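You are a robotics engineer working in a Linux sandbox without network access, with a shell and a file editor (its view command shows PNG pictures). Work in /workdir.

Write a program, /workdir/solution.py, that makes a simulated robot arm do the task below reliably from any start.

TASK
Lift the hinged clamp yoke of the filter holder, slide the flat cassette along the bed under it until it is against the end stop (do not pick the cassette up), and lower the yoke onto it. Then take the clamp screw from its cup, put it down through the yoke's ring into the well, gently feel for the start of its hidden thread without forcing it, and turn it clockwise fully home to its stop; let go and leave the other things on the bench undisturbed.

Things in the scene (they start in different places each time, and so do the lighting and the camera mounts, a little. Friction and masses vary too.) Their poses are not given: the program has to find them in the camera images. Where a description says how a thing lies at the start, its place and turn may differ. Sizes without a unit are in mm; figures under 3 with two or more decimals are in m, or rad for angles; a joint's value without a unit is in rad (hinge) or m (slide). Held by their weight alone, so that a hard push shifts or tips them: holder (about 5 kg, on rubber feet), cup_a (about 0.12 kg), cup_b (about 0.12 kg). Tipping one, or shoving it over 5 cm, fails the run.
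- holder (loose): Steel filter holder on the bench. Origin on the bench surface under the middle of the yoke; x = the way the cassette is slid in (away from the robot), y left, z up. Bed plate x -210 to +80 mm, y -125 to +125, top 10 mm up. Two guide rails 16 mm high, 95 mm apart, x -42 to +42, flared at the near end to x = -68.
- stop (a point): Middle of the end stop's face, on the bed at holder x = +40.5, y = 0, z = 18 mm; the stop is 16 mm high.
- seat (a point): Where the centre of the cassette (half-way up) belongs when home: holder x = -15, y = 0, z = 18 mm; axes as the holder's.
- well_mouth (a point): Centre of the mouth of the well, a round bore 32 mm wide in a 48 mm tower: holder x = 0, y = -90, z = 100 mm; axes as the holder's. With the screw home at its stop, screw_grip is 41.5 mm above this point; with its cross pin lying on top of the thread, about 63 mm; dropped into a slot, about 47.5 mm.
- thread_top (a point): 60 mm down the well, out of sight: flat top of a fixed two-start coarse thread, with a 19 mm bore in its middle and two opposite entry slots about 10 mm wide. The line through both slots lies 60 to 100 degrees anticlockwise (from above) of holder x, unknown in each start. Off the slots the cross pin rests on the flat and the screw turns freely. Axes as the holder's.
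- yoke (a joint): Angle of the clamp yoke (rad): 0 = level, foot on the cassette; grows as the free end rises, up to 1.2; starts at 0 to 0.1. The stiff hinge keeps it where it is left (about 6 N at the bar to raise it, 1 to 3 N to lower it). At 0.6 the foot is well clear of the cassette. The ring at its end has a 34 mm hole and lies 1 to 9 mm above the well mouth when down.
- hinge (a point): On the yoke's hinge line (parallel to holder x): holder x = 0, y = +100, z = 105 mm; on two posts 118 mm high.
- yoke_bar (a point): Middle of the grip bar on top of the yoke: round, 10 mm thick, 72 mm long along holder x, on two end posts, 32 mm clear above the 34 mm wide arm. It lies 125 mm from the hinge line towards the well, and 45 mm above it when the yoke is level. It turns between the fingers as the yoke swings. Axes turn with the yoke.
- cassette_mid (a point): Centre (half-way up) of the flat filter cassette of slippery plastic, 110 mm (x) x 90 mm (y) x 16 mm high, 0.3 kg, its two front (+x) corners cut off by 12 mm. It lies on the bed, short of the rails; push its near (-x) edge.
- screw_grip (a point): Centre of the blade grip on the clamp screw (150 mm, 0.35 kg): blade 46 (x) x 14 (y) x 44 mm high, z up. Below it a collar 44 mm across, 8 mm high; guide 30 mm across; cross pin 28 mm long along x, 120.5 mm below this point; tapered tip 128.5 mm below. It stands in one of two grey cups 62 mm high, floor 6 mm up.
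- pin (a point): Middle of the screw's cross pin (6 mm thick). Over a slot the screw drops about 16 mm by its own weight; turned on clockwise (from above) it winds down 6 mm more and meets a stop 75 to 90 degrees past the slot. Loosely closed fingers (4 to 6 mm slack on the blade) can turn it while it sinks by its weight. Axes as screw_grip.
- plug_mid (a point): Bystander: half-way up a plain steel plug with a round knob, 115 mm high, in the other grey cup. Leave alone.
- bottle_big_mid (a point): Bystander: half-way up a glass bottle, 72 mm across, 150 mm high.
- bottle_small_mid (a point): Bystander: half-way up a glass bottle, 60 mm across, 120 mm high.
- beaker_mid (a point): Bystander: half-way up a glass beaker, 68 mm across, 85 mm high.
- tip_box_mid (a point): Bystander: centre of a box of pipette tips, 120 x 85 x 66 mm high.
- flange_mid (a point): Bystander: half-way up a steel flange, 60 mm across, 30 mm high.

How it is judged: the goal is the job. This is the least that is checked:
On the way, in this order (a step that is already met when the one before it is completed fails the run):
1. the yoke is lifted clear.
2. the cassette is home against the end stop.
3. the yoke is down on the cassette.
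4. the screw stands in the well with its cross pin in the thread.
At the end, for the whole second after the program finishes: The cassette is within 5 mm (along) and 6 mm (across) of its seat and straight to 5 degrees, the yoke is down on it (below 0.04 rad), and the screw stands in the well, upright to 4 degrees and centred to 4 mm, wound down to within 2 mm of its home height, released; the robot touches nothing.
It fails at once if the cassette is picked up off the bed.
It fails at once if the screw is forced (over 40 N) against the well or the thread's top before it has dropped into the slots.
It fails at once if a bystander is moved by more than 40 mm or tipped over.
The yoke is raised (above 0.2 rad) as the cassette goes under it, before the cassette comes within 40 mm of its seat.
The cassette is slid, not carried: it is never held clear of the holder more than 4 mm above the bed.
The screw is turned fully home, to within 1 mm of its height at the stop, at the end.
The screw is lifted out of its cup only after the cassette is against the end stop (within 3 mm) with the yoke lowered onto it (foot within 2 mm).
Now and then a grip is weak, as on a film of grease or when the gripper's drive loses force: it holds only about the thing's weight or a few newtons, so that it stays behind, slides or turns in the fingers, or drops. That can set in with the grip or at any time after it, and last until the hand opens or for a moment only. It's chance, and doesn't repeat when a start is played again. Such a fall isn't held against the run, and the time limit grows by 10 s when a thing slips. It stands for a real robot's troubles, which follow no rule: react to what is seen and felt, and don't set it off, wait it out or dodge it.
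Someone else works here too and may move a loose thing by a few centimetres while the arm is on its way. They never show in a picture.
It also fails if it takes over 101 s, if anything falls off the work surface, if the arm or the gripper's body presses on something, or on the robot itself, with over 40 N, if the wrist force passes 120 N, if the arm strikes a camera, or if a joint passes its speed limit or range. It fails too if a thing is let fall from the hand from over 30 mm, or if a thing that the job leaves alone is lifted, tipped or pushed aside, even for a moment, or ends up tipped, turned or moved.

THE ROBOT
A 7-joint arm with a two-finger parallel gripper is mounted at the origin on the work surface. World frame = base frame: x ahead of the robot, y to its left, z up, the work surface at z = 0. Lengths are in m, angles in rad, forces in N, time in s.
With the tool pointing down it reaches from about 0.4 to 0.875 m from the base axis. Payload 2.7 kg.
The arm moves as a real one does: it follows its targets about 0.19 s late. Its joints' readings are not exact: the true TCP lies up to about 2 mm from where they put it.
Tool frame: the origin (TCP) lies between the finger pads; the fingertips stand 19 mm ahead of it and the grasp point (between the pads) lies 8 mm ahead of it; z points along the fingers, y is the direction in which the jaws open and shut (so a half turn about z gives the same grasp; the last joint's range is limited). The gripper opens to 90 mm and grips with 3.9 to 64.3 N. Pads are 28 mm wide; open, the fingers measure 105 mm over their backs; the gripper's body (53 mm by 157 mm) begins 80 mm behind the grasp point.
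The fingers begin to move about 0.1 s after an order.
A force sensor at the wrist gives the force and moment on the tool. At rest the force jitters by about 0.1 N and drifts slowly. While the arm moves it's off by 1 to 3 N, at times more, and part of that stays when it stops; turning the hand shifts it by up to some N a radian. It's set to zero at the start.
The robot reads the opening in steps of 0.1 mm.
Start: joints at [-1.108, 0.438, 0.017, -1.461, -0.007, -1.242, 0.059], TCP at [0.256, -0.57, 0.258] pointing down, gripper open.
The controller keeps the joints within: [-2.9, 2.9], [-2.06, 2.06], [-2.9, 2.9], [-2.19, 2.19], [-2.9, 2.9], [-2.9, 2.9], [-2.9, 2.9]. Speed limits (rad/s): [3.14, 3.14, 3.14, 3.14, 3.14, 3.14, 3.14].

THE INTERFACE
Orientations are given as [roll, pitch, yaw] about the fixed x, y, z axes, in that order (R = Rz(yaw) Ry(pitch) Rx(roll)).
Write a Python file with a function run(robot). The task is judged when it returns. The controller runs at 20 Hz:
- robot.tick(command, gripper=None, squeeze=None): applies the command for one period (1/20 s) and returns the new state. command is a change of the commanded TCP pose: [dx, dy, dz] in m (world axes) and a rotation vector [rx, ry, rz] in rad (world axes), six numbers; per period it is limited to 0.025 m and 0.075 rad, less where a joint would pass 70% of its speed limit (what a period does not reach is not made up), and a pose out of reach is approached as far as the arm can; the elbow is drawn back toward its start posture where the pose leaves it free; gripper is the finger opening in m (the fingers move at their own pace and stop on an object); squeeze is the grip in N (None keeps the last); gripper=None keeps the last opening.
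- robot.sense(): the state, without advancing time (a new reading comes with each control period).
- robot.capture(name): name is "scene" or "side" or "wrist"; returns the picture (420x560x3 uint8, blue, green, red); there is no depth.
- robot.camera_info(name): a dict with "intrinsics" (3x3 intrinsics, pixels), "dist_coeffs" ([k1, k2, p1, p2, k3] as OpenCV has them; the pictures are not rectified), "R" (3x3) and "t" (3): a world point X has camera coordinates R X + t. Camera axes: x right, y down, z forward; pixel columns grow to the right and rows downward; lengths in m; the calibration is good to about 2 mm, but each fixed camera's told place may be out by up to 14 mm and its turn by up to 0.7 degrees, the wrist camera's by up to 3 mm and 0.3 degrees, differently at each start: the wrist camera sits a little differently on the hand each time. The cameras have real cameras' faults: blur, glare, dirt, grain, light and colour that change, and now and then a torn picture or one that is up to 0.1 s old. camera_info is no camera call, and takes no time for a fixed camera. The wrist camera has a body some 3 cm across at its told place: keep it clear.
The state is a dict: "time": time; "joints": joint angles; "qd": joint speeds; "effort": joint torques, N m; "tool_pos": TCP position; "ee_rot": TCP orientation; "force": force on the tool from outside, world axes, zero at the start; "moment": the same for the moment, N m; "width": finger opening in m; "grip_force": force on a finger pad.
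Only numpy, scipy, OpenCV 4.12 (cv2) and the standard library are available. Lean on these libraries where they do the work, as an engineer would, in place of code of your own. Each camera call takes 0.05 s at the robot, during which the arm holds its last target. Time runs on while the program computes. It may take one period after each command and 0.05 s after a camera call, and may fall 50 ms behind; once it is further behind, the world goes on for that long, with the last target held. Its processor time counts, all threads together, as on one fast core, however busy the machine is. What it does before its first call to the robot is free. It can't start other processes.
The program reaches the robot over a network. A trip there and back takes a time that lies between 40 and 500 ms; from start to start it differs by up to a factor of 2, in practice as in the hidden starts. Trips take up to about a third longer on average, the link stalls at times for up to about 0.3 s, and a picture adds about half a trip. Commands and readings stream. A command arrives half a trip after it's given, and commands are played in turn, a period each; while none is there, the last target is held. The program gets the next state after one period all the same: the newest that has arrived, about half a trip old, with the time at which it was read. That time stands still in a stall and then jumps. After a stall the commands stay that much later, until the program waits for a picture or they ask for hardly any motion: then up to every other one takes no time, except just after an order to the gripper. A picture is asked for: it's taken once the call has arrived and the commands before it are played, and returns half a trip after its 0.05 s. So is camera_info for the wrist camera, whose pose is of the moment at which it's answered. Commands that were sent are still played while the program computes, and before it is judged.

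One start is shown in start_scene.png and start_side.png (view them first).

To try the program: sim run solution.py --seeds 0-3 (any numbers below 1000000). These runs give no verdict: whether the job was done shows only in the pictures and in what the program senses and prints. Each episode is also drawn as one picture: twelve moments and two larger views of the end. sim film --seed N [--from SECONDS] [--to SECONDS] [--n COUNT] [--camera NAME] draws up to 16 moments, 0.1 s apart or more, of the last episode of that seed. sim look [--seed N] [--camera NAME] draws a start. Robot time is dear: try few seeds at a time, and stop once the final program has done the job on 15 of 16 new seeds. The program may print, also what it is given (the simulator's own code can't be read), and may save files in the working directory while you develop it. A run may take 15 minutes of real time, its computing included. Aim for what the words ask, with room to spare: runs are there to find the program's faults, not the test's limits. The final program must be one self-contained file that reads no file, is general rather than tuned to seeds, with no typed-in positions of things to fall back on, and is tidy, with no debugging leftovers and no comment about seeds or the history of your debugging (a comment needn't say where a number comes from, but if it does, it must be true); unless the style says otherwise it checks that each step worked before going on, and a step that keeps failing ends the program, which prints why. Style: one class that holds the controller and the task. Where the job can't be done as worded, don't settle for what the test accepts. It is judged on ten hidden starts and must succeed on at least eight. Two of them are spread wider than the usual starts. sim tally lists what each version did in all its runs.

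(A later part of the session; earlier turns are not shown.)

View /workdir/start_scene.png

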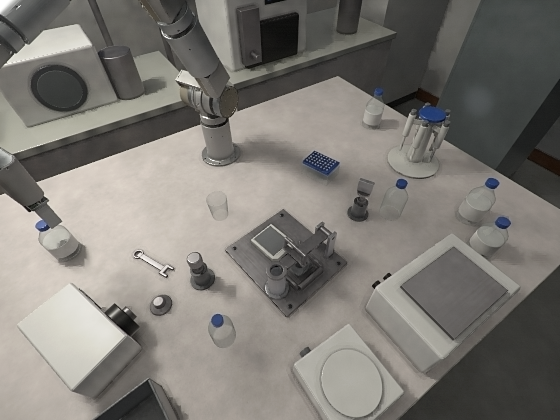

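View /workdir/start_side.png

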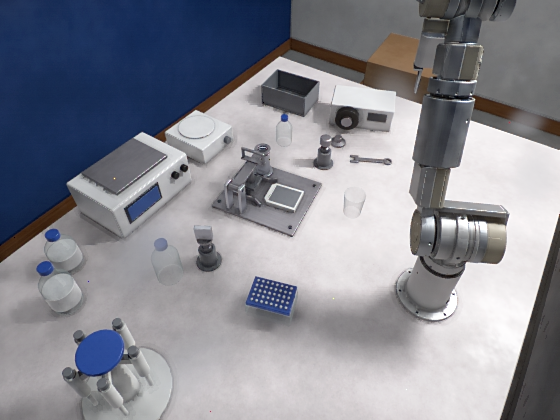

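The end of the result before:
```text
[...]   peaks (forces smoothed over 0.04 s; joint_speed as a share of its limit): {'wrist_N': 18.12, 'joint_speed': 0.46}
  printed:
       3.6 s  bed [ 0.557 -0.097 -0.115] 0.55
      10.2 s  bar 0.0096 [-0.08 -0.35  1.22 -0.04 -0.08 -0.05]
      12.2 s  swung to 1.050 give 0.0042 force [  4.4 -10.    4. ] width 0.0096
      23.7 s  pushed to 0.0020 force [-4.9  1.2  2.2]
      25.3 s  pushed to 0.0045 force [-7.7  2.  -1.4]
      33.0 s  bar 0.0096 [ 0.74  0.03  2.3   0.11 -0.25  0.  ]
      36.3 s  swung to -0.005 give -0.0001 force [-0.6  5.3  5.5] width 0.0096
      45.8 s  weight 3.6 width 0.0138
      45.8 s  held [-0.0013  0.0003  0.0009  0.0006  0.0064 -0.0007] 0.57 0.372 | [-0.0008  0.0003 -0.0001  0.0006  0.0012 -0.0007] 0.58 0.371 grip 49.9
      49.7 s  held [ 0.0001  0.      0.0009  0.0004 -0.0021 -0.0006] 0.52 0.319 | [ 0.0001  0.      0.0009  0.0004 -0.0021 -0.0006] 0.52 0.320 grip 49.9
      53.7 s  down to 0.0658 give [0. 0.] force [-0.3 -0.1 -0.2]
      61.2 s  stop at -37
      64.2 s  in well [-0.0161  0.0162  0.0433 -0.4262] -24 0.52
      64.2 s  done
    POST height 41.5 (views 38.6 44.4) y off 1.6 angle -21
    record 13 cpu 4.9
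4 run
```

```bash
cd /workdir && export OPENBLAS_NUM_THREADS=1; cat > dev/audit.py <<'E'
from rv import *
import re
for n in map(int,sys.argv[1:]):
    R=load(n); L=R['log']; N=R['notes']
    segs=[];cur=[]
    for q,o,s in L:
        if o==0 and 0.008<s['width']<0.0146 and (cur or s['grip_force']>10): cur.append((s['time'],s['grip_force']))
        elif cur: segs.append(cur);cur=[]
    g=' '.join(f"{c[0][0]:.0f}-{c[-1][0]:.0f}s:{min(x[1] for x in c[2:] or c):.0f}N" for c in segs)
    num=lambda t:np.array(re.search(r'\[(.*?)\]',t).group(1).split(),float)
    H=np.array([num(t)[:2] for _,t in N if t.startswith(('holder','bed'))]); C=[num(t)[:2] for tt,t in N if t.startswith('cup')]
    late=[num(t)[:2] for tt,t in N if t.startswith('cup') and tt>8]
    F=np.array([np.linalg.norm(s['force']) for _,_,s in L]);i=F.argmax()
    print(n,g,'| holder',H[0],(np.ptp(H,axis=0)*1000).round(0),'cup',C[0],[int(np.linalg.norm(c-C[0])*1000) for c in late],f"peak {F[i]:.0f}N at {L[i][2]['time']:.1f}",'q4 %.2f q7 %.2f'%(min(s['joints'][3] for _,_,s in L),max(abs(s['joints'][6]) for _,_,s in L)),[t for _,t in N if 'rebas' in t or 'again' in t or 'touch' in t])
E
python3 dev/audit.py 1 2 3 4 5 11 12 13 14 15 16; python3 dev/rv.py 12 t 34 39.2 3
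```

```text
1 9-11s:18N 31-35s:18N 44-55s:50N | holder [ 0.548 -0.038] [3. 2.] cup [0.367 0.217] [9, 1] peak 27N at 35.0 q4 -2.16 q7 2.80 []
2 10-12s:18N 33-37s:18N 46-56s:50N | holder [ 0.663 -0.038] [1. 4.] cup [0.565 0.275] [2, 2] peak 23N at 36.9 q4 -2.15 q7 2.73 []
3 9-11s:18N 31-35s:18N 44-54s:50N | holder [0.555 0.128] [2. 2.] cup [ 0.388 -0.225] [1, 3] peak 21N at 34.9 q4 -2.17 q7 2.75 []
4 9-12s:18N 32-36s:18N 45-55s:50N | holder [0.62  0.056] [4. 3.] cup [ 0.601 -0.304] [1, 1] peak 27N at 36.0 q4 -2.17 q7 2.76 []
5 9-12s:18N 31-35s:18N 44-59s:32N | holder [ 0.58  -0.035] [1. 2.] cup [0.524 0.275] [1, 0] peak 17N at 34.9 q4 -2.12 q7 2.83 []
11 10-12s:18N 32-36s:18N 45-55s:50N | holder [ 0.612 -0.14 ] [3. 4.] cup [0.447 0.414] [3, 3] peak 20N at 36.0 q4 -2.10 q7 2.79 []
12 10-13s:18N 35-38s:18N 47-56s:34N | holder [0.622 0.142] [3. 2.] cup [0.446 0.391] [0, 0] peak 27N at 38.7 q4 -2.16 q7 2.73 []
13 10-12s:18N 33-36s:18N 44-54s:50N | holder [ 0.557 -0.097] [3. 3.] cup [ 0.567 -0.33 ] [0, 0] peak 18N at 36.6 q4 -2.12 q7 2.84 []
14 10-12s:18N 31-35s:18N 44-54s:50N | holder [ 0.674 -0.083] [4. 3.] cup [0.562 0.378] [4, 4] peak 17N at 34.7 q4 -2.00 q7 2.76 []
15 10-12s:18N 33-36s:18N 44-55s:50N | holder [0.562 0.046] [3. 3.] cup [0.461 0.376] [1, 1] peak 17N at 11.8 q4 -2.13 q7 2.84 []
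16 10-12s:18N 32-36s:18N 45-55s:50N | holder [0.634 0.138] [3. 3.] cup [ 0.477 -0.43 ] [0, 0] peak 22N at 32.6 q4 -2.15 q7 2.72 []
34.08 cmd [625.  204.7 237.1] -4.6 err [ 0.1 -0.   7.5] F [-0.1 -0.2  0. ] M [0.   0.01 0.01] w 36.0 g 0.0 q4 -1.36 q7 0.41
34.23 cmd [625.  204.7 237.1] -4.6 err [0.1 0.  2.1] F [ 0.  -0.3  0.2] M [-0.01 -0.    0.01] w 36.0 g 0.0 q4 -1.37 q7 0.41
34.39 cmd [625.  204.7 237.1] -4.6 err [0.3 0.1 0.7] F [ 0.  -0.4  0.1] M [-0.01 -0.01  0.01] w 36.0 g 0.0 q4 -1.37 q7 0.41
34.53 cmd [625.  204.7 237.1] -4.6 err [ 0.3  0.1 -0.2] F [ 0.1 -0.4  0.1] M [-0.02 -0.01  0.  ] w 27.7 g 0.0 q4 -1.37 q7 0.41
34.68 cmd [625.  204.7 237.1] -4.6 err [ 0.2  0.2 -1.1] F [ 0.2  2.6 -0.8] M [ 0.49 -0.04 -0.  ] w 10.2 g 1.0 q4 -1.37 q7 0.41
34.81 cmd [625.  204.7 237.1] -4.6 err [ 0.4  0.2 -1.3] F [-6.  -1.2 10.1] M [-0.17  1.21  0.05] w 9.6 g 18.0 q4 -1.37 q7 0.42
34.98 cmd [624.7 200.6 237.1] -4.6 err [ 0.7  4.1 -1.4] F [-9.6 -2.3 14.9] M [-0.38  1.92  0.04] w 9.6 g 18.0 q4 -1.37 q7 0.42
35.13 cmd [623.9 191.  235.1] -4.6 err [ 1.5 13.7  0.5] F [-8.7 -1.8 14.1] M [-0.33  1.75  0.05] w 9.6 g 18.0 q4 -1.38 q7 0.42
35.27 cmd [623.1 180.3 231.6] -4.6 err [ 2.1 22.6  3.6] F [-2.2 -0.3  8.3] M [0.08 0.41 0.07] w 9.6 g 18.0 q4 -1.38 q7 0.42
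35.44 cmd [622.3 170.2 226.7] -4.6 err [ 2.4 26.   6.2] F [-1.   1.4  4.7] M [0.38 0.18 0.05] w 9.6 g 18.0 q4 -1.39 q7 0.41
35.57 cmd [621.5 160.8 220.5] -4.6 err [ 2.5 27.9  9.4] F [ 1.   2.7 -0.8] M [ 0.78 -0.32  0.04] w 9.6 g 18.0 q4 -1.40 q7 0.40
35.73 cmd [620.8 152.1 213.3] -4.6 err [ 2.4 26.  11.9] F [ 4.2  6.  -6.5] M [ 1.28 -0.92  0.01] w 9.6 g 18.0 q4 -1.42 q7 0.39
35.88 cmd [620.2 144.4 205.1] -4.6 err [ 2.3 24.9 15.3] F [ 4.3  6.2 -6.4] M [ 1.32 -0.9   0.02] w 9.6 g 18.0 q4 -1.44 q7 0.37
36.03 cmd [619.7 137.5 196.3] -4.6 err [ 2.2 22.4 17.6] F [ 4.5  5.9 -4.5] M [ 1.25 -0.82  0.  ] w 9.6 g 18.0 q4 -1.46 q7 0.36
36.18 cmd [619.2 131.1 187.1] -4.6 err [ 2.1 20.3 19.9] F [ 3.3  5.5 -3.1] M [ 1.23 -0.71  0.03] w 9.6 g 18.0 q4 -1.47 q7 0.35
36.33 cmd [618.7 125.6 177.7] -4.6 err [ 2.  18.7 22.7] F [ 3.7  6.1 -3.1] M [ 1.36 -0.66  0.01] w 9.6 g 18.0 q4 -1.49 q7 0.34
36.48 cmd [618.5 122.3 170.6] -4.6 err [ 1.8 16.4 23.6] F [ 3.4  7.1 -3.9] M [ 1.61 -0.6   0.01] w 9.6 g 18.0 q4 -1.51 q7 0.33
36.62 cmd [618.3 120.8 166. ] -4.6 err [ 1.5 12.6 21.4] F [ 2.   6.1 -2.2] M [ 1.44 -0.44  0.03] w 9.6 g 18.0 q4 -1.52 q7 0.32
36.79 cmd [618.3 120.  163.2] -4.6 err [ 1.2  7.3 15.2] F [ 1.7  4.8 -1.1] M [ 1.2  -0.33  0.04] w 9.6 g 18.0 q4 -1.54 q7 0.31
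36.92 cmd [618.2 119.6 161.4] -4.6 err [ 1.   4.9 11.9] F [ 1.5  3.9 -0. ] M [ 1.05 -0.25  0.06] w 9.6 g 18.0 q4 -1.54 q7 0.31
37.08 cmd [618.2 119.3 160.3] -4.6 err [0.9 2.7 8.3] F [1.7 3.8 0.2] M [ 0.95 -0.24  0.05] w 9.6 g 18.0 q4 -1.55 q7 0.31
37.19 cmd [618.2 119.  159.3] -4.6 err [0.8 1.4 6. ] F [1.5 3.1 0.7] M [ 0.85 -0.32  0.05] w 9.6 g 18.0 q4 -1.55 q7 0.31
37.19 cmd [618.2 118.6 158.2] -4.6 err [0.8 1.8 7. ] F [1.5 3.1 0.7] M [ 0.85 -0.32  0.05] w 9.6 g 18.0 q4 -1.55 q7 0.31
37.53 cmd [618.1 118.3 157.2] -4.6 err [0.7 0.2 3.3] F [2.2 1.3 1.8] M [ 0.51 -0.45  0.06] w 9.6 g 18.0 q4 -1.56 q7 0.31
37.68 cmd [618.1 117.9 156.2] -4.6 err [0.7 0.3 3.6] F [2.3 0.7 2. ] M [ 0.37 -0.49  0.05] w 9.6 g 18.0 q4 -1.56 q7 0.31
37.83 cmd [618.1 117.5 155.2] -4.6 err [0.7 0.4 3.6] F [2.5 0.1 1.9] M [ 0.23 -0.56  0.05] w 9.6 g 18.0 q4 -1.56 q7 0.31
37.98 cmd [618.  117.1 154.2] -4.6 err [0.7 0.4 3.6] F [ 3.3 -0.3  2.5] M [ 0.12 -0.62  0.05] w 9.6 g 18.0 q4 -1.56 q7 0.31
38.11 cmd [618.  116.8 153.1] -4.6 err [0.7 0.5 3.8] F [ 3.2 -0.7  2.4] M [ 0.03 -0.66  0.07] w 9.6 g 18.0 q4 -1.56 q7 0.31
38.28 cmd [618.  116.4 152.1] -4.6 err [0.7 0.6 4.2] F [ 1.1 -0.7  9.2] M [-0.   -0.27  0.07] w 9.6 g 18.0 q4 -1.56 q7 0.31
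38.42 cmd [618.7 117.  157.3] -4.6 err [ 0.  -0.  -1.1] F [-0.9 -0.3 15.1] M [0.07 0.15 0.04] w 9.6 g 18.0 q4 -1.56 q7 0.31
38.58 cmd [618.7 117.  157.3] -4.6 err [ 0.1 -0.  -1.2] F [-3.5  0.4 23. ] M [0.18 0.69 0.03] w 9.6 g 18.0 q4 -1.56 q7 0.31
38.73 cmd [618.7 117.  157.3] -4.6 err [ 0.1 -0.  -1.3] F [-5.4  0.3 26.1] M [0.18 1.05 0.06] w 9.6 g 18.0 q4 -1.56 q7 0.31
38.88 cmd [618.7 117.  157.3] -4.6 err [-0.8  0.1 -2.7] F [-0.6 -0.7 -0.4] M [-0.04  0.03  0.02] w 17.9 g 0.0 q4 -1.57 q7 0.31
39.03 cmd [618.7 117.  157.3] -4.6 err [-0.6  0.1 -2.6] F [ 0.1 -0.5  0.1] M [-0.03 -0.02  0.01] w 33.7 g 0.0 q4 -1.57 q7 0.31
39.18 cmd [618.7 117.  157.3] -4.6 err [-1.2 -0.3 -2.7] F [-0.  -0.4  0.1] M [-0.03 -0.    0.02] w 35.9 g 0.0 q4 -1.57 q7 0.31
```

```bash
cd /workdir && export OPENBLAS_NUM_THREADS=1; cp solution.py dev/v1_solution.py; python3 - <<'E'
import sys; sys.path.insert(0,'dev')
import ed
from ed import *
between('"""Load a filter','def pose(','''"""Load a filter cassette into its holder and clamp it with the screw.

Things are found by fitting 3-D edge models to pictures from the wrist camera; contacts are made
under the wrist force sensor. Lengths are in m, except in the edge models, which are in mm.
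"""
from functools import lru_cache
from types import SimpleNamespace

import cv2
import numpy as np
from scipy.spatial.transform import Rotation

cv2.setNumThreads(1)

MM = 1e-3
PERIOD = 0.05
TRIES = 4

# Holder, cassette and screw.
HINGE = (0.0, 0.100, 0.105)
BAR = (0.0, -0.125, 0.045)      # in the yoke's frame
WELL = np.array((0.0, -0.090, 0.100))
SEAT_X = -0.015
CASSETTE_HALF = 0.055
BLADE = 0.014
SCREW_TIP = 0.1285              # below the screw's grip point
CUP_FLOOR = 0.006
GRIP_ON_THREAD = 0.063          # heights of the screw's grip over the well's mouth
GRIP_IN_SLOT = 0.0475
STOP_ANGLE = np.radians(-2.5)   # the blade's angle on the holder at the thread's stop ...
STOP_RANGE = np.radians(38)     # ... give or take this, which includes a margin

# Arm.
FINGERTIP = 0.019
WRIST_TO_TIP = 0.332
WRIST_MIN_RADIUS = 0.445        # nearer the base, with the fingers on the bed, the elbow nears its limit
YAW_RANGE = 2.78                # of the hand, either side of the arm's direction
LEVER = np.array([1, 1, 1, 0.2, 0.2, 0.2])    # weighs a pose's angles against its lengths

# How the job is done.
TRAVEL_Z = 0.33
YOKE_OPEN = 1.05
BAR_OPENING = 0.036
BLADE_OPENING = 0.05
SCREW_SQUEEZE = 50.0
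GRASP_HEIGHT = 0.003            # of the TCP over the screw's grip point
ENTRY_ANGLE = np.radians(118)   # clear of the slots, and a short clockwise turn before them
SLACK = 0.005                   # of the fingers on the blade while turning ...
BACKLASH = np.radians(15)       # ... which lets the hand lead the blade by this


''')
between("def span(","def grid(",'''def direction(point):
    return np.arctan2(point[1], point[0])


def span(half, step):
    """Evenly spaced values from about -half to half."""
    return np.arange(-round(half / step), round(half / step) + 1) * step


''')
between("def grid(","# ------------------------------------------------------------","""def grid(*axes):
    \"\"\"Every combination of the axes' values, one to a row.\"\"\"
    return np.stack(np.meshgrid(*axes, indexing="ij"), -1).reshape(-1, len(axes)).astype(float)


""")
between("def holder_frame(","# ---------------------------------------------------------------- controller",'''def varying(scene, x, free):
    """The scene with all parameters but the free ones held at x."""
    def reduced(values):
        full = np.array(x, float)
        full[free] = values
        return scene(full)
    return reduced


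# ---------------------------------------------------------------- finding the things

ON_THE_BED = grid([-0.15, -0.09, -0.03], [0], span(0.375, 0.075))    # where to search for the cassette
NEAR_THE_SEAT = grid([SEAT_X], [0], span(0.05, 0.05))
ANY_ANGLE = np.arange(0.04, 1.2, 0.1)                                # and for the yoke


def holder_frame(holder):
    return pose(*holder[:3], yaw=holder[3])


def holder_scene(x):
    """x: holder x, y, z, yaw; yoke angle; cassette x, y, yaw on the holder."""
    frame = holder_frame(x)
    return [(BASE, frame), (YOKE, frame @ pose(*HINGE, roll=-x[4])), (CASSETTE, frame @ pose(x[5], x[6], yaw=x[7]))]


def bed_scene(x):
    return [(BED, pose(x[0], x[1], yaw=x[2]))]


def cup_scene(x):
    return [(FULL_CUP, pose(*x))]


def plug_scene(x):
    """x: cup x, y, z; the plug's lean about world x and y."""
    return [(CUP, pose(*x[:3])), (PLUG, pose(*x))]


def screw_scene(x):
    """x: cup x, y, z; the screw's lean about world x and y, with its tip on the cup's floor; its yaw."""
    return [(CUP, pose(*x[:3])), (SCREW, pose(x[0], x[1], x[2] + CUP_FLOOR, x[3], x[4]) @ pose(z=SCREW_TIP, yaw=x[5]))]


def find_bed(view):
    """Search the whole of a picture from above for the holder's bed; returns x, y, yaw and the support."""
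    x, y, _ = apply(np.linalg.inv(view.from_world), (0, -0.1, 0.75))
    start = best(view, bed_scene, grid([x + 0.065], [y], span(0.8, 0.05)),
                 grid(span(0.24, 0.007), span(0.35, 0.007), [0]), slack=3, most=120)
    place, (support,) = refine(view, bed_scene, start, (0.02, 0.02, 0.1), (5, 4, 2.5, 1.5))
    return place, support


def fit_holder(view, last, yoke=None, cassette=None):
    """The parameters of holder_scene() and their supports; the holder may have moved some cm from last.

    yoke and cassette list the places round which to search for those parts, if they may have moved.
    """
    x, place = last.copy(), [0, 1, 3]
    moved = best(view, bed_scene, x[place] + grid([0], [0], span(0.24, 0.03)),
                 grid(*[span(0.064, 0.004)] * 2, [0]), slack=3, most=120)
    known = varying(lambda p: holder_scene(p)[:2 if yoke is None else 1], x, place)
    x[place] = best(view, known, [x[place], moved], grid(*[span(0.007, 0.001)] * 2, span(0.032, 0.008)),
                    slack=1, most=300)
    if yoke is not None:
        x[4:5] = best(view, varying(holder_scene, x, [4]), grid(yoke), grid(span(0.05, 0.005)), slack=1, most=400)
    if cassette is not None:
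        behind = hiding(view, holder_scene(x)[:2])
        scene = varying(lambda p: holder_scene(p)[2:], x, [5, 6, 7])
        x[5:] = best(behind, scene, cassette, grid(*[span(0.03, 0.002)] * 2, span(0.025, 0.025)), most=80)
        x[5:] = best(behind, scene, [x[5:]], grid(span(0.004, 0.0005), span(0.006, 0.0005), span(0.08, 0.01)), slack=1)
    x[2] *= 0.5    # the height only takes up the arm's own error, so it is drawn back to the bench
    spread = (0.003, 0.003, 0.0007, 0.02, 0.001 if yoke is None else 0.02, 0.003, 0.003, 0.03)
    return refine(view, holder_scene, x, spread, (3, 2, 1.5, 1.5))


def identify_cup(view, place):
    """Fit both a screw and a plug in a cup at this place; merit says how likely it is to be the screw."""
    start = best(view, screw_scene, grid([place[0]], [place[1]], [0], [0], [0], np.arange(12) * np.pi / 12),
                 grid(*[span(0.0105, 0.0015)] * 2, [0], [0], [0], span(0.09, 0.09)), slack=1)
    spread = (0.005, 0.005, 0.001, 0.012, 0.012, 0.2)
    x, (cup, screw) = refine(view, screw_scene, start, spread)
    _, (_, plug) = refine(view, plug_scene, (*place, 0, 0, 0), spread[:5])
    return SimpleNamespace(x=x, cup=cup, screw=screw, plug=plug, merit=cup + screw - plug)


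def find_cups(view, centres, half, count):
    """Search squares about the centres for up to count cups."""
    tried, scores = scan(view, cup_scene, centres, grid(*[span(half, 0.004)] * 2), most=90)
    found = []
    for _ in range(count):
        place = tried[np.argmax(scores)]
        scores[np.linalg.norm(tried - place, axis=1) < 0.05] = -1
        place, (support,) = refine(view, cup_scene, place, (0.01, 0.01), (3, 2))
        if support > 0.2:
            found.append(identify_cup(view, place))
    return found


def fit_held_screw(view, last):
    """The screw's pose in the hand, and whether it has slipped from last, which takes clear evidence."""
    def scene(x):
        return [(SCREW, view.tool @ pose(*x) @ last)]

    def fit(anchors, steps):
        tried, scores = scan(view, scene, anchors, steps, slack=1)
        spread = (0.002, 0.0007, 0.0007, 0.004, 0.01, 0.005)
        x, (support,) = refine(view, scene, tried[np.argmax(scores)], spread, (2, 1.5, 1.5))
        return pose(*x) @ last, np.array([scores.max(), support])

    kept, kept_marks = fit([np.zeros(6)],
                           grid(span(0.004, 0.0005), [0], span(0.001, 0.001), [0], span(0.03, 0.005), [0]))
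    slid, slid_marks = fit(grid([0], [0], [0.008, 0.024], [0], span(0.16, 0.08), [0]),
                           grid(span(0.008, 0.001), [0], span(0.008, 0.001), [0], span(0.04, 0.01), [0]))
    return (slid, True) if np.all(slid_marks > 1.15 * kept_marks) else (kept, False)


def fit_screw_in_well(view, holder):
    """The screw's grip height over the well's mouth, its angle on the holder, and the support."""
    depth = 0.07    # it can rock a little about a point this far down the well
    pivot = holder_frame(holder) @ pose(*WELL - (0, 0, depth))
    view = hiding(view, holder_scene(holder)[:2])

    def scene(x):
        return [(SCREW, pivot @ pose(roll=x[0], pitch=x[1]) @ pose(z=depth + x[2], yaw=x[3]))]

    start = best(view, scene, grid([0], [0], [0.045, 0.06], span(np.pi / 2, np.pi / 18)),
                 grid(*[span(0.016, 0.008)] * 2, span(0.008, 0.001), span(0.07, 0.035)), slack=1, most=120)
    x, (support,) = refine(view, scene, start, (0.005, 0.005, 0.005, 0.1), (2.5, 2, 1.5))
    return x[2], x[3], support


''')
i=ed.s.index("class FilterClampTask")
ed.s=ed.s[:i]+'''class FilterClampTask:
    """Poses of the hand are vectors as tool_pose() takes them. A step that keeps failing raises RuntimeError."""

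    def __init__(self, robot):
        self.robot = robot
        self.state = robot.sense()
        self.q = tool_vector(pose(*self.state["tool_pos"], *self.state["ee_rot"]), 0.0)    # as commanded
        self.opening, self.squeeze = 0.09, 20.0
        self.wrenches = [np.zeros(6)]    # the latest readings of force and moment
        self.lens = None
        self.camera = None               # the wrist camera's pose in the tool's frame
        self.holder = None               # the parameters of holder_scene()
        self.cups = []                   # where the screw may be, the likeliest first
        self.screw_in_hand = None

    def run(self):
        self.calibrate_camera()
        self.survey()
        self.lift_yoke()
        self.say("the yoke is up")
        self.slide_cassette()
        self.say("the cassette is home")
        self.lower_yoke()
        self.say("the yoke is down")
        self.bring_screw()
        self.say("the screw is in the well")
        self.wind_screw()
        self.say("the screw is home")

    def say(self, text):
        print(f"{self.state['time']:5.1f} s  {text}")

    # ---- motion

    def measured(self):
        return tool_vector(pose(*self.state["tool_pos"], *self.state["ee_rot"]), self.q[5])

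    def wrench(self, periods=2):
        return np.mean(self.wrenches[-periods:], 0)

    def tick(self, q=None):
        """Command pose q, or the last one again, for a period."""
        q = self.q if q is None else np.array(q, float)
        turn = Rotation.from_matrix(tool_pose(q)[:3, :3] @ tool_pose(self.q)[:3, :3].T).as_rotvec()
        self.state = self.robot.tick([*(q - self.q)[:3], *turn], gripper=self.opening, squeeze=self.squeeze)
        self.q = q
        self.wrenches = self.wrenches[-9:] + [np.r_[self.state["force"], self.state["moment"]]]

    def hold(self, seconds):
        for _ in range(round(seconds / PERIOD)):
            self.tick()

    def move(self, *waypoints, speed=0.35, turn_rate=1.35, ramp=0.45, guard=25.0):
        """Follow straight legs with smoothed ends and corners; on a force over guard, back off and return False."""
        points = np.vstack([self.q, *waypoints])
        legs = np.diff(points, axis=0)
        times = np.maximum(np.linalg.norm(legs[:, :3], axis=1) / speed, np.linalg.norm(legs[:, 3:], axis=1) / turn_rate)
        times = np.r_[0, np.cumsum(times + 1e-6)]
        window = np.hanning(round(ramp / PERIOD) + 2)[1:-1]
        clock = np.arange(2 - len(window), times[-1] / PERIOD + len(window)) * PERIOD
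        path = np.column_stack([np.convolve(np.interp(clock, times, c), window / window.sum(), "valid")
                                for c in points.T])
        zero = self.wrench(4)
        for n, q in enumerate(path):
            self.tick(q)
            if np.linalg.norm((self.wrench() - zero)[:3]) > guard:
                for back in path[n::-1][:14]:
                    self.tick(back)
                return False
        return True

    def travel(self, *waypoints, **options):
        """A move that should touch nothing."""
        if not self.move(*waypoints, **options):
            raise RuntimeError("something is in the arm's way")

    def reach(self, *waypoints, speed=0.08, guard=6.0):
        """A slow move that ends among things; returns whether it got there without pressing on one."""
        if not self.move(*waypoints, speed=speed, ramp=0.3, guard=guard):
            return False
        self.hold(0.2)
        return True

    def settle(self):
        """Wait until the readings show the arm at rest."""
        still = 0
        for n in range(40):
            time, before = self.state["time"], self.measured()
            self.tick()
            if self.state["time"] > time:
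                rate = np.abs((self.measured() - before) * LEVER).max() / (self.state["time"] - time)
                still = still + 1 if rate < 0.008 else 0
            if still >= 2 and n >= (5 if self.is_at(self.measured(), 0.002) else 20):
                return

    def set_fingers(self, opening, squeeze=None):
        """Move the fingers and wait for them to stop."""
        self.opening, self.squeeze = opening, squeeze or self.squeeze
        start, still = self.state["width"], 0
        for n in range(50):
            time, before = self.state["time"], self.state["width"]
            self.tick()
            if self.state["time"] > time:
                still = still + 1 if abs(self.state["width"] - before) < 0.25 * MM else 0
            if still >= 2 and (n > 18 or abs(self.state["width"] - start) > MM):
                return

    def holding(self, thickness):
        return abs(self.state["width"] - thickness) < 0.004

    def is_at(self, q, tolerance):
        return np.abs((q - self.q) * LEVER).max() < tolerance

    def at_height(self, z):
        return np.r_[self.q[:2], z, self.q[3:]]

    def on_holder(self, point, yaw=0.0):
        """The hand pointing down at a point of the holder, turned by yaw from its x axis."""
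        return np.r_[apply(holder_frame(self.holder), point), 0, 0, self.holder[3] + yaw]

    def skew(self, point):
        """The angle from the arm's direction, at a point of the holder, to the holder's x axis."""
        return wrap(self.holder[3] - direction(self.on_holder(point)))

    # ---- seeing

    def look(self):
        """A wrist picture, with the arm at rest and free."""
        self.settle()
        before = self.measured()
        view = make_view(self.robot.capture("wrist"), *self.lens)
        self.state = self.robot.sense()
        view.tool = tool_pose(0.25 * before + 0.75 * self.measured())
        view.from_world = np.linalg.inv(view.tool @ self.camera)
        view.occluders = [(gripper(2 * round(self.state["width"] / MM / 2)), np.linalg.inv(self.camera))]
        # The summed commands run ahead of the arm's own target if one of them was out of reach.
        self.q = self.q + (self.measured() - self.q) * (0.2 if self.is_at(self.measured(), 0.006) else 1.0)
        return view

    def calibrate_camera(self):
        """Correct the wrist camera's told pose by where two pictures agree that it sees the fingers."""
        info = self.robot.camera_info("wrist")
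        self.lens = np.asarray(info["intrinsics"], float), np.asarray(info["dist_coeffs"], float)
        told = np.vstack([np.c_[info["R"], info["t"]], (0, 0, 0, 1)]) @ tool_pose(self.q)
        fingers = gripper(self.state["width"] / MM, weight=1.0)
        shifts = grid(*[span(0.005, 0.0005)] * 2, span(0.003, 0.001), [0], [0], [0])

        def scene(x):
            return [(fingers, pose(*x) @ told)]

        fits = []
        for _ in range(2 * TRIES):
            view = make_view(self.robot.capture("wrist"), *self.lens)
            start = best(view, scene, [np.zeros(6)], shifts, slack=1)
            x, (support,) = refine(view, scene, start, (0.003,) * 3 + (0.002,) * 3, (2.5, 2, 1.5))
            for earlier in fits:
                if support > 0.25 and np.linalg.norm((earlier - x)[:3]) < MM:
                    self.camera = np.linalg.inv(pose(*(earlier + x) / 2) @ told)
                    return
            fits.append(x)
        raise RuntimeError("the wrist camera does not show the fingers")

    def survey(self):
        """From high over the middle of the arm's reach, find the holder and the cups."""
        self.opening = 0.0
        self.travel(self.at_height(TRAVEL_Z), (0.55, 0, 0.59, 0, 0, 0), speed=0.42)
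        for _ in range(TRIES):
            view = self.look()
            (x, y, yaw), support = find_bed(view)
            if support > 0.3:
                self.holder = np.array([x, y, 0, yaw, 0, 0, 0, 0])
                self.note_cups(view)
                return
        raise RuntimeError("the holder is not to be seen")

    def note_cups(self, view):
        """Add what may be the screw in its cup, within the arm's reach and off the holder, to the candidates."""
        centres = grid(np.arange(0.15, 0.9, 0.12), span(0.72, 0.12))
        radius = np.linalg.norm(centres, axis=1)
        uv = project(view, apply(view.from_world, np.c_[centres, np.zeros(len(centres))]))
        keep = (radius > 0.3) & (radius < 0.92) & np.all((uv > 0) & (uv < view.gradient.shape[1::-1]), 1)
        for found in find_cups(view, centres[keep], 0.06, 5):
            x, y, _ = apply(np.linalg.inv(holder_frame(self.holder)), found.x[:3])
            on_bed = -0.21 < x < 0.08 and abs(y) < 0.125
            if found.merit > 0.5 and not on_bed and 0.35 < np.hypot(*found.x[:2]) < 0.88:
                self.cups.append(found)
        self.cups.sort(key=lambda found: -found.merit)

    def see_holder(self, yoke=None, cassette=None, view=None):
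        """Update the holder from the view, or from new pictures; see fit_holder() for yoke and cassette."""
        needed = (0.25, 0 if yoke is None else 0.25, 0 if cassette is None else 0.33)
        for _ in range(TRIES):
            x, support = fit_holder(view or self.look(), self.holder, yoke, cassette)
            if np.all(support >= needed):
                self.holder = x
                return
            view = None
        raise RuntimeError("lost sight of the holder, its yoke or the cassette")

    # ---- the yoke

    def lift_yoke(self):
        self.opening = BAR_OPENING
        self.travel(self.over_holder(0.27), speed=0.4)
        self.see_holder(yoke=ANY_ANGLE[:2], cassette=ON_THE_BED)
        self.set_yoke(YOKE_OPEN, lambda angle, landed: angle > 0.8)

    def lower_yoke(self):
        self.set_yoke(-0.045, lambda angle, landed: landed and angle < 0.03)
        self.holder[4] = 0.0

    def over_holder(self, z):
        """A pose from which the whole holder shows, the yoke's ring somewhat from the side."""
        return self.on_holder((-0.05, 0.04, z))

    def at_bar(self, angle, height=0.0):
        return self.on_holder(apply(pose(*HINGE, roll=-angle), BAR) + (0, 0, 0.003 + height))

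    def set_yoke(self, goal, done):
        """Swing the yoke towards goal and look at it, until done(angle seen, whether it was felt to land)."""
        for _ in range(TRIES):
            zero = self.wrench(4)
            landed = self.grasp_bar() and self.swing_yoke(goal, zero)
            self.set_fingers(BAR_OPENING)
            z = np.clip(self.q[2] + 0.095, 0.26, TRAVEL_Z + 0.01)
            self.travel(self.at_height(z - 0.02), self.over_holder(z), speed=0.3)
            self.see_holder(yoke=ANY_ANGLE)
            if done(self.holder[4], landed):
                return
            self.say(f"the yoke is at {self.holder[4]:.2f} rad; trying again")
        raise RuntimeError("the yoke will not go where it should")

    def grasp_bar(self):
        """From above the yoke, close the fingers on its bar; returns whether they hold it."""
        self.opening, hover = BAR_OPENING, 0.035
        for _ in range(TRIES):
            angle = self.holder[4]
            if not self.move(self.at_bar(angle, hover + 0.02), self.at_bar(angle, hover), speed=0.2, guard=15.0):
                return False
            self.see_holder(yoke=[angle])
            if self.is_at(self.at_bar(self.holder[4], hover), 0.008):
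                break
        if not self.reach(self.at_bar(self.holder[4], hover), self.at_bar(self.holder[4]), guard=8.0):
            return False
        self.set_fingers(0.0, 18.0)
        return self.holding(0.010)

    def swing_yoke(self, goal, zero):
        """Take the bar round the hinge, yielding to radial force; returns whether the yoke was felt to land."""
        frame = holder_frame(self.holder)
        angle, rate, give = self.holder[4], 0.0, 0.0
        raising = goal > angle
        while abs(goal - angle) > 1e-3:
            top = 0.55 if raising else np.clip(3.0 * (angle - 0.04), 0.055, 0.55)
            rate = min(rate + 0.1, top, 0.08 + 2.0 * np.sqrt(abs(goal - angle)), abs(goal - angle) / PERIOD)
            angle += rate * PERIOD * (1 if raising else -1)
            q = self.at_bar(angle)
            radial = q[:3] - apply(frame, HINGE)
            radial /= np.linalg.norm(radial)
            force = (self.wrench() - zero)[:3]
            give += 0.04 * MM * beyond(force @ radial, 3.0)
            self.tick(q + shift(*give * radial))
            landed = not raising and angle < 0.02 and force @ np.cross(radial, frame[:3, 0]) > 6.5
            if landed or not self.holding(0.010) or np.linalg.norm(force) > 28:
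                self.tick(np.r_[self.measured()[:3], self.q[3:]] + shift(z=0.001))
                return landed
        self.hold(0.2)
        return False

    # ---- the cassette

    def slide_cassette(self):
        # The camera must face the robot to pass the yoke, and the last joint stops short of a half turn.
        skew = self.skew((-0.14, 0, 0))
        yaw = (-1 if skew > 0 else 1) * min(np.pi, YAW_RANGE + abs(skew))
        self.opening = 0.0
        self.travel(self.on_holder((-0.10, 0, TRAVEL_Z), 0.6 * yaw), self.on_holder((-0.11, 0, 0.30), yaw))
        for _ in range(TRIES):
            self.see_holder(cassette=ON_THE_BED)
            home = self.push_cassette(yaw)
            back = self.q + shift(*-0.02 * holder_frame(self.holder)[:3, 0])
            way_out = [back, back + shift(z=0.07), self.on_holder((-0.12, 0, 0.23), yaw),
                       self.on_holder((-0.10, 0, 0.315), 0.9 * yaw)]
            if home:
                self.travel(*way_out, self.on_holder((-0.08, 0.02, TRAVEL_Z), 0.5 * yaw),
                            self.at_bar(self.holder[4], 0.08))
                return
            self.say("the cassette is not home; trying again")
            self.travel(*way_out)
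        raise RuntimeError("the cassette will not go home")

    def pushing(self, x, y, yaw):
        """The hand with the leading edge of its shut fingers at this place on the holder, just over the bed."""
        edge = (-0.014, 0, FINGERTIP - 0.006)
        contact = apply(holder_frame(self.holder), (x, y, 0.021))
        ahead, left = holder_frame(self.holder)[:3, :2].T
        # Close to the base, the hand leans outwards to keep the wrist within reach.
        short = np.sqrt(WRIST_MIN_RADIUS ** 2 - (contact @ left) ** 2) - (contact @ ahead + edge[0])
        lean = np.arcsin(max(0.0, short) / WRIST_TO_TIP)
        q = np.r_[0, 0, 0, lean * left[:2], self.holder[3] + yaw]
        return q + shift(*contact - apply(tool_pose(q), edge))

    def push_cassette(self, yaw):
        """Get behind the cassette, push it to the stop and square it; returns whether it is seen home."""
        x, y, turn = self.holder[5:]
        y += 0.5 * CASSETTE_HALF * np.sin(turn)    # off its centre, so as to straighten it
        edge = x - CASSETTE_HALF * (np.cos(turn) + 1.5 * np.sin(turn) * np.tan(turn))
        home = SEAT_X - CASSETTE_HALF
        way = [(min(edge, home) - 0.012, y), (min(edge + 0.04, home - 0.004), y), (min(edge + 0.08, home - 0.002), 0)]
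        start = self.pushing(*way[0], yaw)
        self.travel(start + shift(z=0.16), start + shift(z=0.035))
        if not self.reach(start, guard=8.0):
            return False
        zero = self.wrench(3)
        for nudges_left in (2, 1, 0):
            if not self.push_along(way, yaw, zero):
                return False
            self.see_holder(cassette=NEAR_THE_SEAT)
            x, _, turn = self.holder[5:]
            if x > SEAT_X - 0.002 and abs(turn) < (0.03 if nudges_left else 0.075):
                return True
            y = way[-1][1]    # it is wedged askew: press again and draw its tail into line
            way = [(home - 0.003, y), (home + 0.001, y), (home + 0.004, y + 0.085 * turn)]
        return False

    def push_along(self, way, yaw, zero):
        """Push through the way's points on the holder and on; returns whether that ended at the stop."""
        ahead, home = holder_frame(self.holder)[:3, 0], SEAT_X - CASSETTE_HALF
        xs, ys = np.transpose(way)
        x, speed = xs[0], 0.0
        while x < home + 0.010:
            speed = min(speed + 0.01, np.clip(2.5 * (home - 0.002 - x), 0.010, 0.07))
            x += speed * PERIOD
            self.tick(self.pushing(x, np.interp(x, xs, ys), yaw))
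            force = (self.wrench() - zero)[:3]
            resisted = -force @ ahead > (4.5 if x > max(xs[-1], home - 0.002) else 12.0)
            if resisted or np.linalg.norm(force) > 20:
                eased = min(x - 0.4 * speed, home) - 0.003
                self.tick(self.pushing(eased, np.interp(x, xs, ys), yaw))
                return x > home - 0.002
        return False

    # ---- the screw

    def bring_screw(self):
        """Get the screw into the well, and the fingers round its blade."""
        for _ in range(TRIES):
            self.pick_screw()
            if self.insert_screw():
                return
            self.say("the screw has left the hand")
            self.set_fingers(BLADE_OPENING)
            seen = self.see_screw_in_well()
            if seen and self.reach_for_blade(seen.angle):
                return
        raise RuntimeError("the screw keeps slipping from the hand")

    def over_screw(self, x, height, back=0.0):
        """The hand in line with the blade of the screw in its cup, this high over its place for the grasp."""
        grip = screw_scene(x)[1][1][:3, 3]
        near = np.linalg.norm(self.q[:2] - grip[:2]) < 0.1 and abs(wrap(x[5] - self.q[5], np.pi)) < 0.2
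        middle = self.q[5] if near else direction(grip) + 0.95    # on the way to the angle needed at the well
        yaw = middle + wrap(x[5] - middle, np.pi)
        return np.r_[grip + (-back * np.cos(yaw), -back * np.sin(yaw), GRASP_HEIGHT + height), 0, 0, yaw]

    def see_screw(self, x):
        """The screw in its cup within some cm of x, as screw_scene() takes it, or None."""
        for _ in range(2):
            for found in find_cups(self.look(), [x[:2]], 0.07, 1):
                if found.cup > 0.3 and found.screw > max(0.3, found.plug):
                    return found.x
        return None

    def find_screw(self):
        """Visit the candidate cups, then look further round the bench, until the screw shows close up."""
        for side in (-0.75, 0.75, None):
            while self.cups:
                self.travel(self.at_height(max(self.q[2], 0.27)), self.over_screw(self.cups[0].x, 0.135, back=0.02))
                x = self.see_screw(self.cups[0].x)
                if x is not None:
                    self.cups[0].x = x
                    return x
                self.cups.pop(0)
            if side:
                self.travel(self.at_height(max(self.q[2], 0.27)),
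                            (0.55 * np.cos(side), 0.55 * np.sin(side), 0.45, 0, 0, side))
                self.note_cups(self.look())
        raise RuntimeError("the screw is not to be seen standing in a cup or in the well")

    def see_held_screw(self, view):
        self.screw_in_hand, slipped = fit_held_screw(view, self.screw_in_hand)
        if slipped:
            self.say("the screw has slipped in the fingers")

    def pick_screw(self):
        """Lift the screw most of the way out of its cup; if it stays behind or slips, take hold of it anew."""
        for _ in range(TRIES):
            self.opening = BLADE_OPENING
            x = self.find_screw()
            self.travel(self.over_screw(x, 0.06), speed=0.25)
            x = self.see_screw(x)
            if x is None or not self.reach(self.over_screw(x, 0.055), self.over_screw(x, 0)):
                continue
            empty, grasp = self.wrench(3), self.q
            self.set_fingers(0.0, SCREW_SQUEEZE)
            self.screw_in_hand = pose(z=GRASP_HEIGHT, roll=np.pi)
            if self.holding(BLADE) and self.move(grasp + shift(z=0.045), speed=0.12, guard=15.0):
                view = self.look()
                if self.holding(BLADE):
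                    self.see_held_screw(view)
                    weight, slip = (empty - self.wrench(4))[2], self.screw_in_hand[2, 3] - GRASP_HEIGHT
                    if weight > 1.5 and slip < 0.008 and self.state["grip_force"] > SCREW_SQUEEZE / 2:
                        return
                    self.reach(grasp + shift(z=max(slip, 0) + 0.002), speed=0.04, guard=5.0)
            self.say("no firm hold of the screw; trying again")
            self.set_fingers(BLADE_OPENING)
        raise RuntimeError("cannot get a firm hold of the screw")

    def screw_at(self, height, yaw):
        """The hand that holds the screw upright on the well's axis, its grip this high over the mouth."""
        screw = holder_frame(self.holder) @ pose(*WELL + (0, 0, height), yaw=yaw)
        return tool_vector(screw @ np.linalg.inv(self.screw_in_hand), self.holder[3] + yaw)

    def insert_screw(self):
        """Carry the screw to the well and lower it to the thread; returns False if it left the hand."""
        yaw, hover = min(ENTRY_ANGLE, YAW_RANGE - self.skew(WELL)), SCREW_TIP + 0.025
        along_pin = shift(np.cos(self.holder[3] + yaw), np.sin(self.holder[3] + yaw))
        clear = self.screw_at(SCREW_TIP + 0.085, yaw)
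        self.travel(self.at_height(clear[2]), clear, self.screw_at(hover + 0.008, yaw), speed=0.32, ramp=0.55)
        for offset in (0.0, 0.0015, -0.0015, 0.003, -0.003):
            for _ in range(TRIES):
                view = self.look()
                if not self.holding(BLADE):
                    return False
                self.see_held_screw(view)
                self.see_holder(view=hiding(view, [(SCREW, view.tool @ self.screw_in_hand)]))
                aim = self.screw_at(hover, yaw) + offset * along_pin
                aligned = self.is_at(np.r_[aim[:2], self.q[2], aim[3:]], 0.0015)
                self.travel(aim, speed=0.06, ramp=0.25)
                if aligned:
                    break
            height = self.lower_screw(hover, yaw, offset * along_pin)
            if not self.holding(BLADE):
                return False
            if height < GRIP_ON_THREAD + 0.014:
                return True
            self.say("the screw caught on its way down; trying again")
            self.move(self.at_height(aim[2]), speed=0.08, ramp=0.1, guard=35.0)
        raise RuntimeError("the screw will not go down the well")

    def lower_screw(self, height, yaw, offset):
        """Go down, yielding sideways, until the pin is just over the thread or something touches; returns the height."""
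        zero = self.wrench(5)
        while height > GRIP_ON_THREAD + 0.003 and self.holding(BLADE):
            height -= np.clip(2 * (height - GRIP_ON_THREAD), 0.012, 0.027) * PERIOD
            force = (self.wrench() - zero)[:3]
            offset = offset + shift(*0.05 * MM * beyond(force[:2], 1.5))
            self.tick(self.screw_at(height, yaw) + offset)
            if force[2] > 5 or np.linalg.norm(force) > 15:
                self.tick(self.at_height(self.measured()[2]))
                break
        return height

    def over_well(self, height, yaw=None):
        return self.on_holder(WELL + (0, 0, height), self.q[5] - self.holder[3] if yaw is None else yaw)

    def see_screw_in_well(self):
        """Rise and look: the screw's grip height and angle in the well, or None if it does not show there."""
        self.travel(self.at_height(max(self.q[2], 0.225)), self.over_well(0.14), speed=0.2)
        view = self.look()
        self.see_holder(view=view)
        height, angle, support = fit_screw_in_well(view, self.holder)
        return SimpleNamespace(height=height, angle=angle) if support > 0.4 else None

    def reach_for_blade(self, angle):
        """Put the open fingers round the blade in the well, wound back as far as the last joint allows."""
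        limit = YAW_RANGE - self.skew(WELL)
        yaw = limit - (limit - angle) % np.pi
        self.travel(self.over_well(0.135, yaw))
        self.settle()
        return self.reach(self.over_well(GRIP_ON_THREAD + 0.008, yaw), speed=0.06)

    def turn_screw(self):
        """Turn the screw clockwise in slack fingers, so that it can sink into the slots and wind down.

        Returns whether it met a stop, and at an angle at which the thread's stop can be.
        """
        self.set_fingers(BLADE + SLACK, 14.0)
        self.move(self.over_well(GRIP_ON_THREAD + 0.002), speed=0.02, ramp=0.2, guard=5.0)
        zero, last = self.wrench(3), direction(self.q) - YAW_RANGE

        def near_stop(q):
            return abs(wrap(q[5] + BACKLASH - self.holder[3] - STOP_ANGLE, np.pi)) < STOP_RANGE

        while self.q[5] > last and self.state["width"] < BLADE + 2 * SLACK:
            self.tick(self.q - (0, 0, 0, 0, 0, (0.35 if near_stop(self.q) else 0.55) * PERIOD))
            if (self.wrench() - zero)[5] > 0.2:
                stop = self.measured()
                self.hold(0.1)
                self.move(np.r_[self.q[:5], stop[5] + 0.08], turn_rate=1.2, ramp=0.1)
                return near_stop(stop)
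        return False

    def wind_screw(self):
        """Find the slots, wind the screw home and let go of it."""
        on_blade = True
        for _ in range(TRIES):
            stopped = on_blade and self.turn_screw()
            self.set_fingers(BLADE_OPENING)
            seen = self.see_screw_in_well()
            if stopped and not (seen and seen.height > GRIP_IN_SLOT + 0.006):
                return
            self.say("the screw is not home; taking hold of it again")
            on_blade = seen and self.reach_for_blade(seen.angle)
        raise RuntimeError("the screw will not wind home")


def run(robot):
    task = FilterClampTask(robot)
    try:
        task.run()
    except RuntimeError as problem:
        task.say(f"stopped: {problem}")
'''
between("def tool_vector(","def apply(",'''def tool_vector(T, yaw_near):
    """The inverse of tool_pose(), with the yaw within half a turn of yaw_near."""
    yaw, roll, pitch = Rotation.from_matrix(T[:3, :3] * (1, -1, -1)).as_euler("zxy")
    return np.r_[T[:3, 3], roll, pitch, yaw_near + wrap(yaw - yaw_near)]


def shift(x=0.0, y=0.0, z=0.0):
    """What to add to a tool vector to move it without turning it."""
    return np.array([x, y, z, 0, 0, 0])


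def beyond(force, dead_band):
    return force - np.clip(force, -dead_band, dead_band)


''')
ed.s=ed.s.replace('"hand": view.hand + [(m, view.from_world @ T) for m, T in placed]})','"occluders": occluders})').replace('''in the way."""
''','''in the way."""
    occluders = view.occluders + [(model, view.from_world @ T) for model, T in placed]
''').replace("view.hand","view.occluders").replace("hand=[]","occluders=[]").replace("direction = np.rint","heading = np.rint").replace("(direction[:, None]","(heading[:, None]")
save()
E
sed -i 's/v\.hand/v.occluders/g' dev/rv.py dev/t1.py; sed -i 's/view\.hand/view.occluders/' dev/post.py
python3 - <<'E'
s=open('/workdir/dev/tail.py').read()
s=s.replace("    G['DEV'](task)","""    def spy(name, fmt):
        f = G.setdefault('_' + name, G[name])
        def g(*a, **k):
            r = f(*a, **k); say(fmt(r)); return r
        G[name] = g
    spy('fit_holder', lambda r: f'holder {np.round(r[0], 4)} {np.round(r[1], 2)}')
    spy('find_bed', lambda r: f'bed {np.round(r[0], 3)} {r[1]:.2f}')
    spy('identify_cup', lambda f: f'cup {np.round(f.x, 3)} {f.cup:.2f} {f.screw:.2f} {f.plug:.2f} merit {f.merit:.2f}')
    spy('fit_held_screw', lambda r: f'held {np.round(r[0][:3, 3], 4)} pitch {-r[0][0, 2]:.3f} {r[1]}')
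    spy('fit_screw_in_well', lambda r: f'inwell {r[0]:.4f} {np.degrees(r[1]):.0f} {r[2]:.2f}')
    for nm in ('push_along', 'lower_screw', 'turn_screw', 'swing_yoke'):
        def wrapm(nm=nm, f=getattr(task, nm)):
            def g(*a):
                r = f(*a); say(f'{nm} -> {r} F {np.round(task.wrench()[:3], 1)} yaw {np.degrees(task.q[5] - task.holder[3]):.0f}'); return r
            return g
        setattr(task, nm, wrapm())
    G['DEV'](task)""")
open('/workdir/dev/tail.py','w').write(s)
E
cat > dev/t3.py <<'E'
from rv import *
rng=np.random.default_rng(0)
for n in (11,12,13,14,15,16):
    R=load(n);V=R['views'];out=[]
    # holder moved by 4 cm and 0.12 rad since it was last seen
    worst=0
    for i,r in enumerate(V):
        F=[f for f in r['fits'] if f[0][0][0]=='BASE']
        if not F or i>=len(V)-2: continue
        x=F[-1][1]; v=mk(r)
        if r['state']['tool_pos'][2]<.1: continue
        a=rng.uniform(0,7); l=x.copy(); l[:2]+=.045*np.array([np.cos(a),np.sin(a)]); l[3]+=rng.choice([-.12,.12])
        y,s=fit_holder(v,l); e=np.linalg.norm(y[:2]-x[:2]); worst=max(worst,e)
        if e>.002: print('  bad',n,i,e,s)
        if abs(x[4])<.03 and x[5]>-.03 and r['state']['width']>.03: out.append(np.round(fit_screw_in_well(v,x),3))
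    ce=[]
    for r in V[8:]:
        F=[f for f in r['fits'] if f[0][0][0]=='CUP' and f[0][1][0]=='SCREW']
        if F:
            x=F[0][1]; a=rng.uniform(0,7); f=find_cups(mk(r),[x[:2]+.05*np.array([np.cos(a),np.sin(a)])],.07,1)[0]; ce.append(round(1000*np.linalg.norm(f.x[:2]-x[:2]),1))
    print(n,'holder err %.1f mm'%(worst*1000),'cup err',ce,'empty/full well',out, 'q4min at',min(R['log'],key=lambda l:l[2]['joints'][3])[2]['tool_pos'])
E
python3 dev/t3.py; awk 'length>120' solution.py; sim tally | tail -8
```

```text
11 holder err 0.2 mm cup err [np.float64(0.0), np.float64(0.0)] empty/full well [array([0.051, 0.922, 0.173]), array([ 0.038, -0.033,  0.48 ])] q4min at [ 0.4061 -0.1349  0.0357]
12 holder err 0.5 mm cup err [np.float64(0.3), np.float64(0.1)] empty/full well [array([ 0.057, -0.889,  0.216]), array([ 0.041, -0.232,  0.561])] q4min at [0.4036 0.1538 0.0362]
13 holder err 0.1 mm cup err [np.float64(0.0), np.float64(0.0)] empty/full well [array([ 0.054, -0.948,  0.192]), array([ 0.043, -0.426,  0.522])] q4min at [ 0.383  -0.0732  0.0344]
14 holder err 0.2 mm cup err [np.float64(0.0), np.float64(0.0)] empty/full well [array([ 0.055, -0.881,  0.183]), array([0.038, 0.136, 0.481])] q4min at [ 0.4653 -0.095   0.0341]
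15 holder err 0.2 mm cup err [np.float64(0.0), np.float64(0.0)] empty/full well [array([0.051, 0.833, 0.195]), array([ 0.043, -0.247,  0.493])] q4min at [0.3642 0.0191 0.0357]
16 holder err 0.1 mm cup err [np.float64(0.0), np.float64(0.0)] empty/full well [array([0.05 , 0.932, 0.167]), array([0.035, 0.118, 0.583])] q4min at [0.4119 0.1636 0.0359]
             cylinder(0, -90, 24, 16, 100), cylinder(0, -90, 34, 10, 16, **TOP), cylinder(0, -90, 16, 40, 100, hole=True),
        """Go down, yielding sideways, until the pin is just over the thread or something touches; returns the height."""
version 3, dev/rec.py: 1 runs, on seeds 0; peak wrist force 15 N, highest fall 0 mm, largest shift of a thing to be left alone 0 mm
version 4, dev/rec.py: 1 runs, on seeds 0; peak wrist force 25 N, highest fall 1 mm, largest shift of a thing to be left alone 2 mm
version 5, dev/rec.py: 4 runs, on seeds 1-4; peak wrist force 28 N, highest fall 7 mm, largest shift of a thing to be left alone 6 mm
version 6, dev/rec.py: 1 runs, on seeds 0; peak wrist force 10 N, highest fall 0 mm, largest shift of a thing to be left alone 1 mm
version 7, dev/rec.py: 4 runs, on seeds 5-8; peak wrist force 16 N, highest fall 0 mm, largest shift of a thing to be left alone 0 mm
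version 8, dev/rec.py: 2 runs, on seeds 5-6; peak wrist force 26 N, highest fall 5 mm, largest shift of a thing to be left alone 3 mm
version 9, dev/rec.py: 4 runs, on seeds 7-10; peak wrist force 21 N, highest fall 8 mm, largest shift of a thing to be left alone 2 mm
The program as it stands hasn't run.
```

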